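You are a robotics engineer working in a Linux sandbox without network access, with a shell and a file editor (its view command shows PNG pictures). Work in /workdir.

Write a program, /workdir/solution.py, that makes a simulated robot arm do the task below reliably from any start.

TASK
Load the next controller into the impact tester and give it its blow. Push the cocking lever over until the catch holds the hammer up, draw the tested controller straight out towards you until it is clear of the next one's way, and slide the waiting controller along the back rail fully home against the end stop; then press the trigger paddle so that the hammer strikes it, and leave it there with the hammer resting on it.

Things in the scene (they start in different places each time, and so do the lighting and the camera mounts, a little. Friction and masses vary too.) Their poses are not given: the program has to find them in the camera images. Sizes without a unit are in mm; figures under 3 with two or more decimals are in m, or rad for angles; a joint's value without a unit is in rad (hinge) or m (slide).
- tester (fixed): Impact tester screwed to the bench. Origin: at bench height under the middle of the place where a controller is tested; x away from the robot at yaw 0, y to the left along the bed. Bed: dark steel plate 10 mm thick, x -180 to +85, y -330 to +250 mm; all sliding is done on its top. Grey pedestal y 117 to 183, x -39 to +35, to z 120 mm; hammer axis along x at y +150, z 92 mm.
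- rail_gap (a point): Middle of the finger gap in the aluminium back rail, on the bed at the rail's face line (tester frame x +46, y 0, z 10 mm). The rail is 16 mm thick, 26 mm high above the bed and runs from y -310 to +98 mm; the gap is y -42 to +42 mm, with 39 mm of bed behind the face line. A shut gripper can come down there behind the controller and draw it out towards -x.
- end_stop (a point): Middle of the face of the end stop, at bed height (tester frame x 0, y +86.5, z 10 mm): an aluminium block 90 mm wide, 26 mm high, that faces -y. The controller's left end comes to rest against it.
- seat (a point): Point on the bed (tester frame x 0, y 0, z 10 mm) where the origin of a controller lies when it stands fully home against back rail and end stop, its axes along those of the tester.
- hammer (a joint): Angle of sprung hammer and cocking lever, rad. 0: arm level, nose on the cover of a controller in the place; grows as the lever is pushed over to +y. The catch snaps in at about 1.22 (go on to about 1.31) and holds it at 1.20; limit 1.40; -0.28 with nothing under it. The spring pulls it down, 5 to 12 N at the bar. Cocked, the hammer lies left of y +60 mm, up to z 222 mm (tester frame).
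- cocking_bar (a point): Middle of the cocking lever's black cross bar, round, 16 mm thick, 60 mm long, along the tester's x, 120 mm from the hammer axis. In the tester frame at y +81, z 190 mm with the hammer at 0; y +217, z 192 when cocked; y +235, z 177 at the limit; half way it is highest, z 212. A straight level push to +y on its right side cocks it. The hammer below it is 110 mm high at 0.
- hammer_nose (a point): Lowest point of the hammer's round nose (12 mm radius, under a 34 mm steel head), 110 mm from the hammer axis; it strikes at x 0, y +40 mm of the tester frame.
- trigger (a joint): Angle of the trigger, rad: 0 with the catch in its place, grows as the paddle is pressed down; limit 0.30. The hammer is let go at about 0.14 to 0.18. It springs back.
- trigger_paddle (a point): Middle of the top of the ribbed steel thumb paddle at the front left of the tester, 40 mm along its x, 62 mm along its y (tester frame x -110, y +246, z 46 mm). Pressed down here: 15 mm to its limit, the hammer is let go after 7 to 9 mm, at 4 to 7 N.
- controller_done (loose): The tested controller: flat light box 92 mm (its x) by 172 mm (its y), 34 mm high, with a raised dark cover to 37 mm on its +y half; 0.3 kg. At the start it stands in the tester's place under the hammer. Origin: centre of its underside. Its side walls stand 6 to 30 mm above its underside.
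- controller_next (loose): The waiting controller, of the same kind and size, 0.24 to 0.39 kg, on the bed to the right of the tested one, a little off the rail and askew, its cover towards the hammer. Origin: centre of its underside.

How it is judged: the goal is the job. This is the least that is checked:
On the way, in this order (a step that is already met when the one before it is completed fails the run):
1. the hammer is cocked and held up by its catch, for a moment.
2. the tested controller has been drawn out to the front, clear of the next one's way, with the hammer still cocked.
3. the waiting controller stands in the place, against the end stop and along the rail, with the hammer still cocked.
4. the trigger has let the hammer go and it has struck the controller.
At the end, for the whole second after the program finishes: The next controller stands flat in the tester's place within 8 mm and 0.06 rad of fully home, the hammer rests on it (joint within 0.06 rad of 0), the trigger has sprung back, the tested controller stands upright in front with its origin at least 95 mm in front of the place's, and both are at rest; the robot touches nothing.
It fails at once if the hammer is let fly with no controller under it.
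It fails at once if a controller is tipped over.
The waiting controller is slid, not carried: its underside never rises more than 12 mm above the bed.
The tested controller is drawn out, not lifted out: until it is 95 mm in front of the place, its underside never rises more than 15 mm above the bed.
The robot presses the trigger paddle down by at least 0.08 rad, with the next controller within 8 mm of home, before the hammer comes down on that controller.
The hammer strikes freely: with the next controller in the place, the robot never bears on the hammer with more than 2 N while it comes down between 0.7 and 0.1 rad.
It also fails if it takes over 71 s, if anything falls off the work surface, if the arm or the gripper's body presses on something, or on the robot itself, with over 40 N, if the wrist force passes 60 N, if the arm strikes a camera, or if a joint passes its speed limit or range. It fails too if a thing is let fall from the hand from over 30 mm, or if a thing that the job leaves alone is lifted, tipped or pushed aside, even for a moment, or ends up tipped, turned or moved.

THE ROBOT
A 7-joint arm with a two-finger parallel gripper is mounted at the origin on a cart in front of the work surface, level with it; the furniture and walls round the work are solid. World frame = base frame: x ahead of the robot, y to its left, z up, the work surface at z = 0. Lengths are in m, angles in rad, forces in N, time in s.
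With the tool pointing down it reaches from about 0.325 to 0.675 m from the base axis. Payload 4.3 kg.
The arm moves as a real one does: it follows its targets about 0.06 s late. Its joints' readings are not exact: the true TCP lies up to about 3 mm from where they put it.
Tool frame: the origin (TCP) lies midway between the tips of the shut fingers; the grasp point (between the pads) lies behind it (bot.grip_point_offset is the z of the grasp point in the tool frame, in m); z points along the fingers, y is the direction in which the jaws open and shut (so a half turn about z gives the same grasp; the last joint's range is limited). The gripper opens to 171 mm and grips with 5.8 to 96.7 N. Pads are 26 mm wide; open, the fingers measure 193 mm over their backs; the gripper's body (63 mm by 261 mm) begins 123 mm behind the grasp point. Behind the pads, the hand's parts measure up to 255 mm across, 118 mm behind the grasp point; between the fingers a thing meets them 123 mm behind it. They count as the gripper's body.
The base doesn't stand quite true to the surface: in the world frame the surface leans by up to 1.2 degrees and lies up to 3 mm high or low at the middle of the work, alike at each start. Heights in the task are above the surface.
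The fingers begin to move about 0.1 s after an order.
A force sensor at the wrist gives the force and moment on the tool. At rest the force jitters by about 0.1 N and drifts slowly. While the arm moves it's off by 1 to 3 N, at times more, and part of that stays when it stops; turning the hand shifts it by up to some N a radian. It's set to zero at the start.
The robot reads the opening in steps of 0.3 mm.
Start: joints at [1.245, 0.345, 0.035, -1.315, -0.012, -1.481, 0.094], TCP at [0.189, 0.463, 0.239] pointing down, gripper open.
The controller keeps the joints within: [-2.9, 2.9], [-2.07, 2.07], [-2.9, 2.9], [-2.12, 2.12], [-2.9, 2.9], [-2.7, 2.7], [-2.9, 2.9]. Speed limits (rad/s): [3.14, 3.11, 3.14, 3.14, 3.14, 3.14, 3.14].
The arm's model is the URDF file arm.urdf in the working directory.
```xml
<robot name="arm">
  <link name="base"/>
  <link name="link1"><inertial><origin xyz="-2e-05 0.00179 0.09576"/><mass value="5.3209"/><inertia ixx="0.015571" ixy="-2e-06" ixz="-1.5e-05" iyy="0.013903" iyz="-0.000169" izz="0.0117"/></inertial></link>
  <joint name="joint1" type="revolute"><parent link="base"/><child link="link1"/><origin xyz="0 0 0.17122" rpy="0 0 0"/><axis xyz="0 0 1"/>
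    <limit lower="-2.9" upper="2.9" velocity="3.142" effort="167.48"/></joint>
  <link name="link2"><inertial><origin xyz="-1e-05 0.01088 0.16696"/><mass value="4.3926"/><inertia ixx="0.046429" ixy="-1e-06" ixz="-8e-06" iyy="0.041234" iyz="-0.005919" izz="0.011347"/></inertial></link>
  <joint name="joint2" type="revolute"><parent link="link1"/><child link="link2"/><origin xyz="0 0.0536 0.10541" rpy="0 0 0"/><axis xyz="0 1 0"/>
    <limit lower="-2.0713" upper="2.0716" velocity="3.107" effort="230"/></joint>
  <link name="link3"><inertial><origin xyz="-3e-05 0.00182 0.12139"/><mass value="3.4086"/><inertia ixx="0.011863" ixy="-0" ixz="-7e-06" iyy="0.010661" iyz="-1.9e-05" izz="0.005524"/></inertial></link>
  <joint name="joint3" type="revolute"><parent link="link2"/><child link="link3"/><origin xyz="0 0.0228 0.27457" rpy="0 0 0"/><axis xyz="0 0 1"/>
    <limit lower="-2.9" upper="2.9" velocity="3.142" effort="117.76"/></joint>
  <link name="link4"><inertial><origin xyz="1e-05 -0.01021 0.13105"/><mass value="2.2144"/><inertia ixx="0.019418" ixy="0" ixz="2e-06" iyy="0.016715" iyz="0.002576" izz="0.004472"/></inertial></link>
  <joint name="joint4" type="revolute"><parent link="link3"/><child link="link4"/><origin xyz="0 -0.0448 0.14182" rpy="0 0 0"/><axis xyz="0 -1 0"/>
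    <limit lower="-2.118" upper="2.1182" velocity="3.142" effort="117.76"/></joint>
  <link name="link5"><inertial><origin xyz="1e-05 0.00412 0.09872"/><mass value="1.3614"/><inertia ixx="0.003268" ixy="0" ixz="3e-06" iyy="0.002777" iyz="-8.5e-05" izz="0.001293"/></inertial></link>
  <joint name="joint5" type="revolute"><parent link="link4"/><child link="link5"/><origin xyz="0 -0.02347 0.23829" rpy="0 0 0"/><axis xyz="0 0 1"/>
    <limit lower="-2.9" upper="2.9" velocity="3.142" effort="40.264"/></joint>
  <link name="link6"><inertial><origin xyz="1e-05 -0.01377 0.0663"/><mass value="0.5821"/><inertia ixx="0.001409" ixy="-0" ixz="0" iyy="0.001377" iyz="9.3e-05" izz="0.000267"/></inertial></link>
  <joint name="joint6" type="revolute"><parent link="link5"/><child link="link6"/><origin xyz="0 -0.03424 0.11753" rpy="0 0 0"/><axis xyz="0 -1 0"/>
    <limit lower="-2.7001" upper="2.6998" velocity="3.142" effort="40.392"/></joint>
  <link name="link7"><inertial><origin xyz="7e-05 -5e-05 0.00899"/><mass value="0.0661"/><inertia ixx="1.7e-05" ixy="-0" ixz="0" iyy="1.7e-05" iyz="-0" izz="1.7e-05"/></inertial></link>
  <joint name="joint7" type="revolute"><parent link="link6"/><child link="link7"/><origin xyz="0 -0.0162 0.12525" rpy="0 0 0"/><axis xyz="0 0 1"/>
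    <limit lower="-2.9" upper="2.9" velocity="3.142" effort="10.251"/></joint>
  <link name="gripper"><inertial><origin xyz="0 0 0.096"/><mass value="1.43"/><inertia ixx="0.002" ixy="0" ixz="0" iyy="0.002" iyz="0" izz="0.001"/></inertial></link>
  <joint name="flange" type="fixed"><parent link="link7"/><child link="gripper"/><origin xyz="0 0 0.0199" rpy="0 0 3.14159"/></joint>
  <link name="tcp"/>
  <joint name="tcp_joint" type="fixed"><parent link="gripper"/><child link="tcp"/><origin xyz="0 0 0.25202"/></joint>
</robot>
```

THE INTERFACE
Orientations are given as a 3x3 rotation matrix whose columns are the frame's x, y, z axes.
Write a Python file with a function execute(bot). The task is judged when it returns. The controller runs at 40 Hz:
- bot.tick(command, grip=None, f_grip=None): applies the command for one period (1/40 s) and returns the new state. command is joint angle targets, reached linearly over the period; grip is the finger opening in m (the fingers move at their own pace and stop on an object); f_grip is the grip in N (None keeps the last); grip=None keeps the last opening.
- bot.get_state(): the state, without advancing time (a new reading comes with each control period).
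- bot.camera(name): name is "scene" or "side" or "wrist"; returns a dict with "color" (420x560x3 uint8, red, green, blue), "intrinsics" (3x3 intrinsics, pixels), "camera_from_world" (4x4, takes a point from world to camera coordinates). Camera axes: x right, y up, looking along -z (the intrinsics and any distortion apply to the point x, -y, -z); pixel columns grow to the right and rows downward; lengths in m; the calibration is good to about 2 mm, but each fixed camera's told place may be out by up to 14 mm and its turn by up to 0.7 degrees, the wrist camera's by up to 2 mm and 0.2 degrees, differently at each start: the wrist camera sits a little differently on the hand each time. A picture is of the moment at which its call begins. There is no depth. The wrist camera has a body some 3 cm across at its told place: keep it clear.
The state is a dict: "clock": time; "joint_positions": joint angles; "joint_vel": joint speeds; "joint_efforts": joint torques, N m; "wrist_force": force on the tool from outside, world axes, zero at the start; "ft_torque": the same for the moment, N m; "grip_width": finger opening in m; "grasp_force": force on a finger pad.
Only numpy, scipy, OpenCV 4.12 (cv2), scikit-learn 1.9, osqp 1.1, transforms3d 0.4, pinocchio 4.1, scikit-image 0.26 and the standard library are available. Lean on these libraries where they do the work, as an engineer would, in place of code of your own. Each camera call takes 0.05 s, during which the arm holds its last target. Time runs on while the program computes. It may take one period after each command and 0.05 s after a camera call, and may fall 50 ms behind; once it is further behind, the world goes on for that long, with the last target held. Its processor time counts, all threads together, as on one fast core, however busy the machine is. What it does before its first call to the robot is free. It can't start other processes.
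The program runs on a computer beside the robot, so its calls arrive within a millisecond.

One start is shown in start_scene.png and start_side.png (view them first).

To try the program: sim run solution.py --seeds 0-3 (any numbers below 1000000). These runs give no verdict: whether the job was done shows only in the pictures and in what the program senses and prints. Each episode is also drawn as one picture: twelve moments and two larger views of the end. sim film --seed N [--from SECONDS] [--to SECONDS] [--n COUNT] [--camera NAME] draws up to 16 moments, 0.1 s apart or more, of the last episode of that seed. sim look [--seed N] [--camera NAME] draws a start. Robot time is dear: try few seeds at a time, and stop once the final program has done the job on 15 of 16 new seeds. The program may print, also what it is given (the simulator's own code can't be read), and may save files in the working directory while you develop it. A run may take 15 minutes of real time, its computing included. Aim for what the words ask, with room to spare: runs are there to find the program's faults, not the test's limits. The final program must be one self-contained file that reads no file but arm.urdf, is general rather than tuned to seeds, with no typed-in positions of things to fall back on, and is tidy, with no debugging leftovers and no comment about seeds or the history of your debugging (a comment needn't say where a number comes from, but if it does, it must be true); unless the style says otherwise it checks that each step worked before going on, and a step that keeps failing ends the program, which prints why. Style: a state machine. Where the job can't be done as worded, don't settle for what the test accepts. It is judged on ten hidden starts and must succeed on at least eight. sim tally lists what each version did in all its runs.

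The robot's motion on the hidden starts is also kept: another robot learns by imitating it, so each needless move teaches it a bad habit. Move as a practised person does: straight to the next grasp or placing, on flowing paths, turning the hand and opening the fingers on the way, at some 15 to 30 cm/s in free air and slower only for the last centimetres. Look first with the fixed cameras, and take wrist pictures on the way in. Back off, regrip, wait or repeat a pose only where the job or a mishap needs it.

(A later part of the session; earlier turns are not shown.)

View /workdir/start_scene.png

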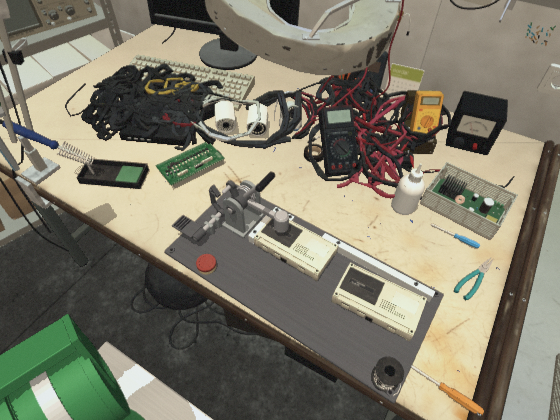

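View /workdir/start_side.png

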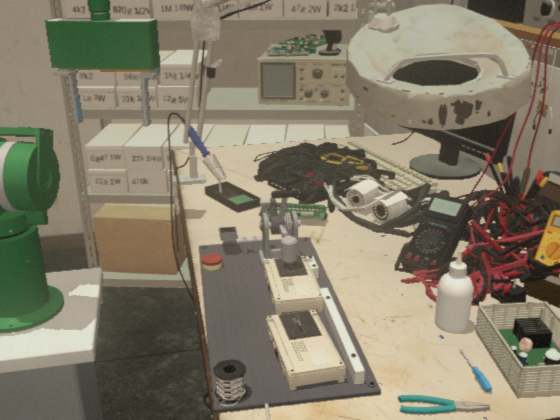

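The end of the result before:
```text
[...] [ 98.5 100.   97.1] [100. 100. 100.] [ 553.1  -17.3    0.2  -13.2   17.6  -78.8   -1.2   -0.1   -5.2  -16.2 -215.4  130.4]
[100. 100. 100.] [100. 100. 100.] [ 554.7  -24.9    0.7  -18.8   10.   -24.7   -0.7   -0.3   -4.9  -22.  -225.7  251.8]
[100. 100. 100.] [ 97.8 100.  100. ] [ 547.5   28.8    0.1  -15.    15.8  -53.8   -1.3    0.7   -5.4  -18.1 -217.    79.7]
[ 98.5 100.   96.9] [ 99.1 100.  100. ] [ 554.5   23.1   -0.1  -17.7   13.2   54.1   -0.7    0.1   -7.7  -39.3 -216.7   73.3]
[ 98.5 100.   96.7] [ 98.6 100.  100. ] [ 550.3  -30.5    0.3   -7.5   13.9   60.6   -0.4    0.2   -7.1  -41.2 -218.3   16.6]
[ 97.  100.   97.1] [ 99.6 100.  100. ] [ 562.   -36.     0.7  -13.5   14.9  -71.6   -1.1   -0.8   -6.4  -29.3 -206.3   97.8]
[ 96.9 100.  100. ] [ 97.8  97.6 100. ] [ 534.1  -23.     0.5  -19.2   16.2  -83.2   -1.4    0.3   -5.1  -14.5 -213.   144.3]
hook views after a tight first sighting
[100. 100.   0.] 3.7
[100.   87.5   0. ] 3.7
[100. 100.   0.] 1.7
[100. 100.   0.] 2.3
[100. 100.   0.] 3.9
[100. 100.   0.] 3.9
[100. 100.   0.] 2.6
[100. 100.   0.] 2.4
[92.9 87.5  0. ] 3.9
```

```bash
cd /workdir; cat solution.py dev/wrap.py > dev/run.py; sim run dev/run.py --seeds 301,306; sim film --seed 306 --from 8.5 --to 16.5 --n 16 --camera side
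```

```text
seed 301: ran (21.67 s)
  peaks (forces smoothed over 0.04 s; joint_speed as a share of its limit): {'wrist_N': 18.0, 'joint_speed': 0.34}
  printed:
    > LOOK 0.00
        scene [ 98.5  90.9 100. ] [ 553.8  -47.1    0.2   -6.9   10.6   79.6   -1.2    0.2   -5.1  -41.5 -214.1  162.1]
        side [ 97.5 100.  100. ] [ 550.4  -41.8    0.4  -15.3   16.5   84.8   -0.6   -0.    -7.6  -41.8 -214.4  161.8]
    > APPROACH 0.10
        wrist [93.9  0.   0. ] [ 542.7  -50.2   -0.2  -17.9   20.5   81.3   -0.6   -0.1   -7.1  -41.9 -214.4  162. ]
        wrist [100.   93.8   0. ] [ 542.5  -50.1   -0.1  -16.2   20.3   77.6   -1.2   -0.2   -2.5  -41.9 -214.4  162.8]
    > COCK 3.10
        wrist [98.  0.  0.] [ 541.4  -50.    -0.2  -17.1   21.2   74.6   -1.1   -0.2   -2.8  -41.8 -214.4  162.9]
    > DRAW 5.45
        wrist [100.   96.9   0. ] [ 542.5  -50.3   -0.7  -16.6   21.    74.2   -1.4   -1.6   -4.7  -41.9 -214.6  163.3]
    > STRAIGHTEN 9.18
        wrist [97.8  0.  98.5] [ 544.3  -50.3   -0.8  -14.7   21.6   73.5 -131.1   -0.8    0.   -42.2 -214.8  160. ]
    > SLIDE 12.15
        wrist [ 95.8   0.  100. ] [ 546.3  -49.8   -0.9  -14.    22.1   72.6 -131.1   -0.8    0.   -27.5 -219.2    2.3]
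        wrist [100.   93.8 100. ] [ 545.4  -49.9   -0.8  -14.    22.8   72.2 -132.3   -0.8    1.8   -0.4    0.3    2.7]
    > FIRE 16.32
        scene [ 98.4 100.  100. ] [ 545.6  -49.9   -0.8  -14.2   22.8   72.3 -132.7   -0.2    7.6   -1.2    1.5  -16.9]
    Done: the next controller is home and has had its blow.
    F  APPROACH [ 3.2 -5.3  1.4] COCK [  7.3 -14.8 -12.8] DRAW [ 6.8 -2.6 16.9] STRAIGHTEN [-2.5 -2.4  7.7] SLIDE [ -2.3 -12.7   4. ] FIRE [-4.6  3.3 15.2] maxq7 2.42
seed 306: ran (21.92 s)
  peaks (forces smoothed over 0.04 s; joint_speed as a share of its limit): {'wrist_N': 14.96, 'joint_speed': 0.35}
  printed:
    > LOOK 0.00
        scene [ 96.9 100.   98.9] [ 536.3  -41.2   -0.2   -9.2    5.8   80.7   -0.8    0.5   -4.4  -41.3 -215.2  280.7]
        side [ 97.7 100.  100. ] [ 530.9  -45.6   -0.   -15.7   15.5   76.4   -0.6    0.1   -7.8  -42.2 -215.5  276.2]
    > APPROACH 0.10
        wrist [81.8  6.2  0. ] [ 535.8  -41.4    0.4  -14.6   15.5   71.5   -0.6   -0.    -6.9  -42.2 -215.5  276.8]
        wrist [100.   93.8   0. ] [ 536.   -40.5    0.3  -13.2   15.8   67.2   -1.2   -0.1   -2.7  -42.2 -215.5  277.7]
    > COCK 3.08
        wrist [93.6  0.   0. ] [ 535.2  -40.     0.2  -13.8   16.9   64.2   -1.1   -0.1   -2.8  -42.2 -215.6  277.9]
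    > DRAW 5.42
        wrist [100. 100.   0.] [ 536.   -40.5   -0.7  -13.5   16.7   62.9   -1.4   -0.7   -7.   -42.2 -215.6  278.2]
    > STRAIGHTEN 9.15
        wrist [ 97.4   0.  100. ] [ 537.5  -39.8   -0.8  -12.1   16.9   62.  -131.    -0.6    0.   -42.6 -215.6  278.8]
    > SLIDE 12.43
        wrist [ 90.   0. 100.] [ 539.5  -39.1   -0.8  -12.7   18.1   59.6 -131.    -0.6    0.   -25.5 -219.2    1.9]
        wrist [100.   93.8  95.5] [ 538.5  -39.4   -0.7  -12.9   19.9   58.8 -130.3   -0.9    2.9   -0.3    0.5    0.7]
    > FIRE 16.57
        scene [ 98.4  97.7 100. ] [ 538.3  -39.6   -0.8  -13.8   18.9   59.6 -130.5   -1.    10.7   -0.5    1.9    0.9]
    Done: the next controller is home and has had its blow.
    F  APPROACH [-4.5 -3.3 -2.4] COCK [ -7.3 -13.8  -9.3] DRAW [ 5.1 -2.8 15.4] STRAIGHTEN [-2.8  1.6  9.8] SLIDE [ -2.  -12.3   3.5] FIRE [-4.  -3.4 14.9] maxq7 2.38
seed 301 drawn, picture: /workdir/pics/film_45_301.png
seed 306 drawn, picture: /workdir/pics/film_45_306.png
2 run
picture: /workdir/pics/part_2_306.png
```

View /workdir/pics/part_2_306.png

```bash
cd /workdir; sim run solution.py --seeds 400-407 | grep -v printed | sed 's/(forces smoothed.*limit)//'
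```

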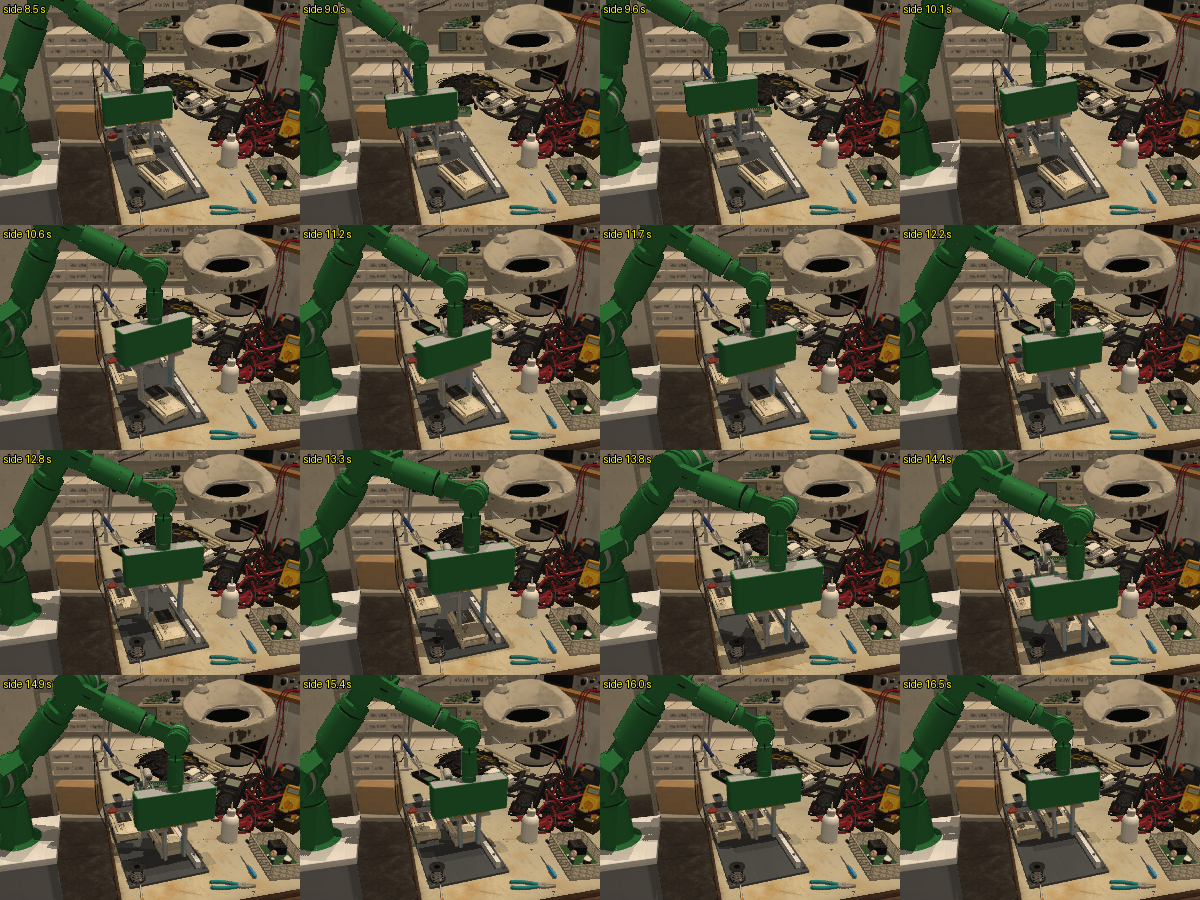

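```text
seed 400: ran (19.1 s, 0.05 s of it while the program computed)
  peaks : {'wrist_N': 16.11, 'joint_speed': 0.28}
    Done: the next controller is home and has had its blow.
seed 401: ran (21.77 s, 0.05 s of it while the program computed)
  peaks : {'wrist_N': 15.46, 'joint_speed': 0.33}
    Done: the next controller is home and has had its blow.
seed 402: ran (21.47 s, 0.05 s of it while the program computed)
  peaks : {'wrist_N': 15.18, 'joint_speed': 0.27}
    Done: the next controller is home and has had its blow.
seed 403: ran (21.12 s)
  peaks : {'wrist_N': 16.47, 'joint_speed': 0.32}
    Done: the next controller is home and has had its blow.
seed 404: ran (21.75 s)
  peaks : {'wrist_N': 19.4, 'joint_speed': 0.3}
    Done: the next controller is home and has had its blow.
seed 405: ran (21.97 s)
  peaks : {'wrist_N': 22.63, 'joint_speed': 0.33}
    Done: the next controller is home and has had its blow.
seed 406: ran (19.22 s)
  peaks : {'wrist_N': 24.56, 'joint_speed': 0.31}
    Done: the next controller is home and has had its blow.
seed 407: ran (21.72 s, 0.05 s of it while the program computed)
  peaks : {'wrist_N': 15.73, 'joint_speed': 0.31}
    Done: the next controller is home and has had its blow.
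seed 400 drawn, picture: /workdir/pics/film_53_400.png
seed 401 drawn, picture: /workdir/pics/film_53_401.png
seed 402 drawn, picture: /workdir/pics/film_53_402.png
seed 403 drawn, picture: /workdir/pics/film_53_403.png
seed 404 drawn, picture: /workdir/pics/film_53_404.png
seed 405 drawn, picture: /workdir/pics/film_53_405.png
seed 406 drawn, picture: /workdir/pics/film_53_406.png
seed 407 drawn, picture: /workdir/pics/film_53_407.png
8 run
```

```bash
cd /workdir; cat solution.py > dev/lk.py; cat >> dev/lk.py <<'E'

def execute(bot):
    j=Job(bot);j.look();w=j.scene.pose(WAITING);c=apply(on_bed(w),np.array([-HALF_WIDTH,HALF_LENGTH,0]));run=-.002-HALF_LENGTH-c[1]
    print(np.round(w*1e3),'corner',np.round(c[:2]*1e3),'run %.0f'%(run*1e3),'planned clearance %.1f'%(1e3*(c[0]+run*min(DRIFT_SLOPE,SWING_SLOPE-w[2]+run)+.085)))
E
sim run dev/lk.py --seeds 401,402,403,404,405,407 | grep corner
```

```text
    [ -26. -222.  271.] corner [ -94. -152.] run 64 planned clearance 5.0
    [ -32. -215.  222.] corner [ -96. -141.] run 53 planned clearance 2.7
    [ -42. -222.  107.] corner [ -97. -141.] run 53 planned clearance 5.8
    [ -40. -226.  262.] corner [-106. -155.] run 67 planned clearance -6.4
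    [ -40. -228.  256.] corner [-106. -157.] run 69 planned clearance -5.1
    [ -37. -219.  278.] corner [-105. -149.] run 61 planned clearance -7.4
```

```bash
cd /workdir; sim run solution.py --seeds 408-415 | grep -v "printed\|drawn" | sed 's/(forces smoothed.*limit)//'; python - <<'E'
import cv2,glob,numpy as np
a=[];b=[]
for s in range(400,416):
    im=cv2.imread(sorted(glob.glob(f'pics/film_*_{s}.png'))[-1])
    f=lambda r,c:cv2.resize(im[r*225+75:r*225+225,c*300+70:c*300+260],None,fx=1.3,fy=1.3,interpolation=cv2.INTER_CUBIC)
    a.append(np.hstack([f(0,0),f(2,3)]));b.append(cv2.resize(im[850:1125,780:1040],None,fx=1.8,fy=1.8,interpolation=cv2.INTER_CUBIC))
g=lambda t:cv2.convertScaleAbs(np.vstack([np.hstack(t[i:i+4]) for i in range(0,16,4)]),alpha=1.35)
cv2.imwrite('pics/e1.png',g(a));cv2.imwrite('pics/e2.png',g(b))
E
sim tally solution.py | tail -8
```

View /workdir/pics/e1.png

View /workdir/pics/e2.png

```text
seed 408: ran (19.31 s, 0.06 s of it while the program computed)
  peaks : {'wrist_N': 14.8, 'joint_speed': 0.28}
    Done: the next controller is home and has had its blow.
seed 409: ran (19.17 s)
  peaks : {'wrist_N': 15.48, 'joint_speed': 0.33}
    Done: the next controller is home and has had its blow.
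seed 410: ran (19.11 s, 0.06 s of it while the program computed)
  peaks : {'wrist_N': 15.11, 'joint_speed': 0.28}
    Done: the next controller is home and has had its blow.
seed 411: ran (19.15 s)
  peaks : {'wrist_N': 16.23, 'joint_speed': 0.31}
    Done: the next controller is home and has had its blow.
seed 412: ran (19.2 s, 0.05 s of it while the program computed)
  peaks : {'wrist_N': 14.36, 'joint_speed': 0.27}
    Done: the next controller is home and has had its blow.
seed 413: ran (19.23 s, 0.06 s of it while the program computed)
  peaks : {'wrist_N': 15.55, 'joint_speed': 0.27}
    Done: the next controller is home and has had its blow.
seed 414: ran (19.22 s, 0.05 s of it while the program computed)
  peaks : {'wrist_N': 16.09, 'joint_speed': 0.29}
    Done: the next controller is home and has had its blow.
seed 415: ran (19.05 s, 0.05 s of it while the program computed)
  peaks : {'wrist_N': 15.9, 'joint_speed': 0.29}
    Done: the next controller is home and has had its blow.
8 run
version 12, solution.py: 4 runs, on seeds 200-203; peak wrist force 29 N, highest fall 0 mm, largest shift of a thing to be left alone 0 mm
version 13, dev/run.py: 1 runs, on seeds 200; peak wrist force 29 N, highest fall 0 mm, largest shift of a thing to be left alone 0 mm
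version 14, dev/run.py: 2 runs, on seeds 200-201; peak wrist force 17 N, highest fall 0 mm, largest shift of a thing to be left alone 0 mm
version 15, solution.py: 8 runs, on seeds 300-307; peak wrist force 17 N, highest fall 0 mm, largest shift of a thing to be left alone 0 mm
version 16, dev/run.py: 2 runs, on seeds 301,306; peak wrist force 4 N, highest fall 0 mm, largest shift of a thing to be left alone 0 mm
version 17, dev/run.py: 2 runs, on seeds 301,306; peak wrist force 18 N, highest fall 0 mm, largest shift of a thing to be left alone 0 mm
version 18, solution.py as it stands: 16 runs, on seeds 400-415; peak wrist force 25 N, highest fall 1 mm, largest shift of a thing to be left alone 0 mm
version 19, dev/lk.py: 6 runs, on seeds 401-405,407; peak wrist force 0 N, highest fall 0 mm, largest shift of a thing to be left alone 0 mm
```

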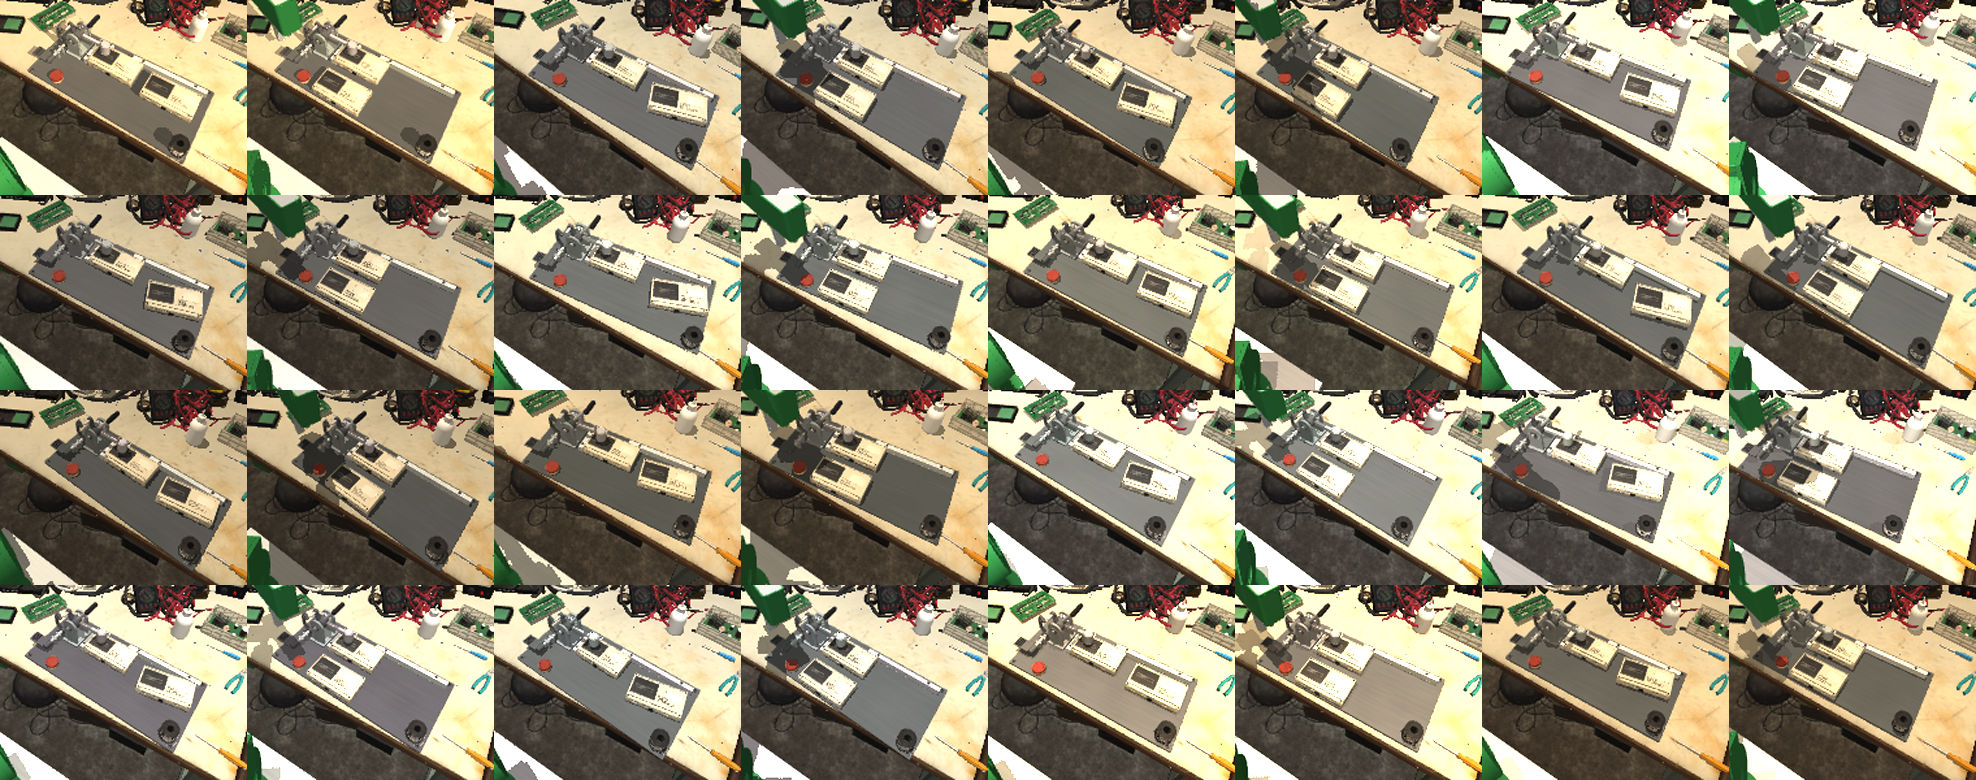

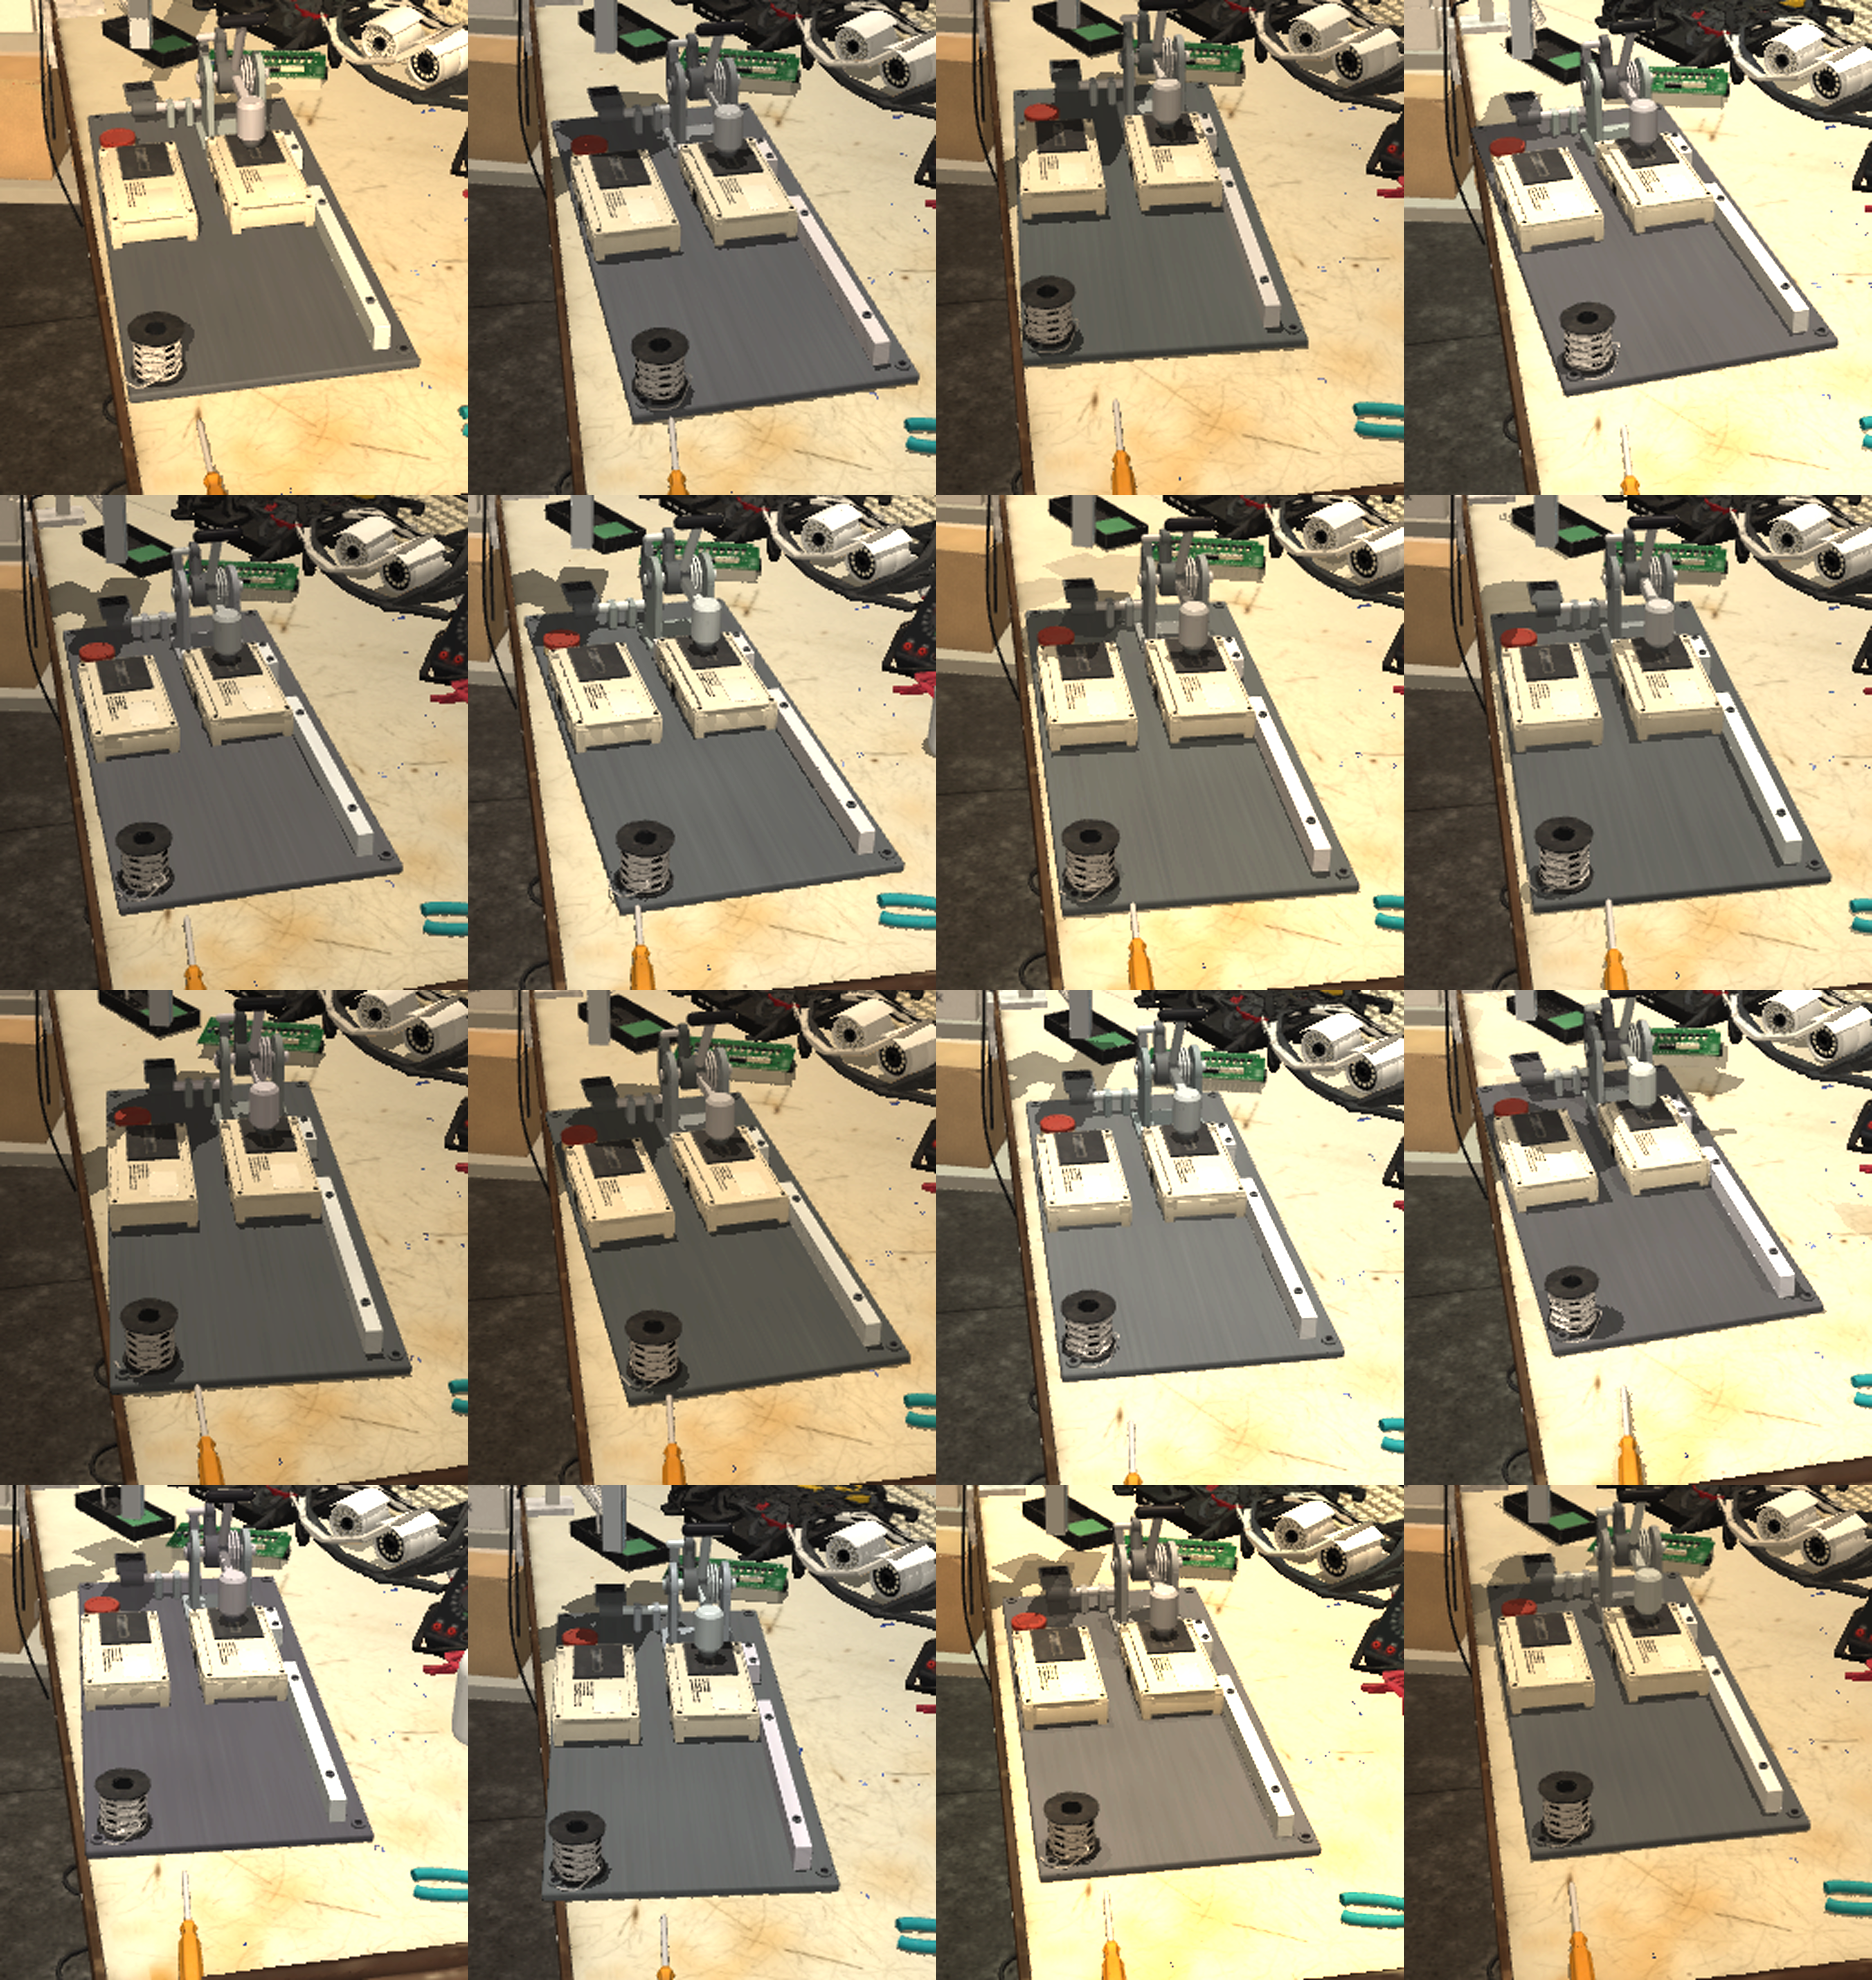

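```bash
cd /workdir; grep -n -i "seed\|debug\|pickle\|open(" solution.py; awk 'length>120' solution.py; python - <<'E'
import ast,re
s=open('/workdir/solution.py').read();t=ast.parse(s)
N={n.id for n in ast.walk(t) if isinstance(n,ast.Name) and isinstance(n.ctx,ast.Store)}|{n.name for n in ast.walk(t) if isinstance(n,ast.FunctionDef)}
print([n for n in N if len(re.findall(r'\b'+n+r'\b',s))<2],len(s.splitlines()))
E
sed -n '/def approach/,/def draw/p' solution.py
```

```text
['execute'] 785
    def approach(self):
        """Swing round the front of the lever to its right side, sighting the tester on the way."""

        def sight():
            if self.glance()[TESTER] < 0.6:
                raise StepFailed("the wrist camera does not find the bed's left end", "APPROACH")

        self.arm.set_grip(STRADDLE)
        self.arm.move([to((-0.135, 0.130, 0.235), blend=0.08, lean=LEAN, then=sight),
                       to((-0.075, 0.060, 0.215), blend=0.05, lean=LEAN),
                       to(self.at_bar(0, 0.040), blend=0.04, lean=LEAN, then=self.glance),
                       to(self.at_bar(0, 0.013, -0.010), BRISK, lean=LEAN)])
        return "COCK"

    def cock(self):
        """Push the lever over past the catch, then ease off and feel or see that the catch holds it."""
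        arm = self.arm
        angles = np.linspace(0, HAMMER_PUSHED + 0.04 * self.failures["COCK"], 12)
        arm.tare()
        arc = [to(self.at_bar(angle, -LEVER_GIVE), BRISK if angle > 0.2 else GENTLE, 0.01, lean=LEAN)
               for angle in angles[:-1] if self.at_bar(angle)[1] > arm.pose[1]]
        arm.move(arc + [to(self.at_bar(angles[-1], -LEVER_GIVE), GENTLE, lean=LEAN)],
                 until=lambda: arm.pose[1] > self.at_bar(HAMMER_HELD)[1] and arm.force[1] < -22)
        arm.hold(0.075)
        load = -arm.force[1]
        arm.move([to(self.at_bar(HAMMER_HELD, 0.016, 0.006), GENTLE, lean=LEAN)])
        relieved = load > 5 and abs(arm.force[1]) < 2
        view = arm.picture("wrist")
        if not relieved and self.scene.bar_contrast(view, HAMMER_HELD) < 1.25:
            raise StepFailed("the catch does not hold the hammer", "COCK")
        self.scene.cocked = True
        self.scene.update(view)
        return "DRAW"

    def draw(self):
```

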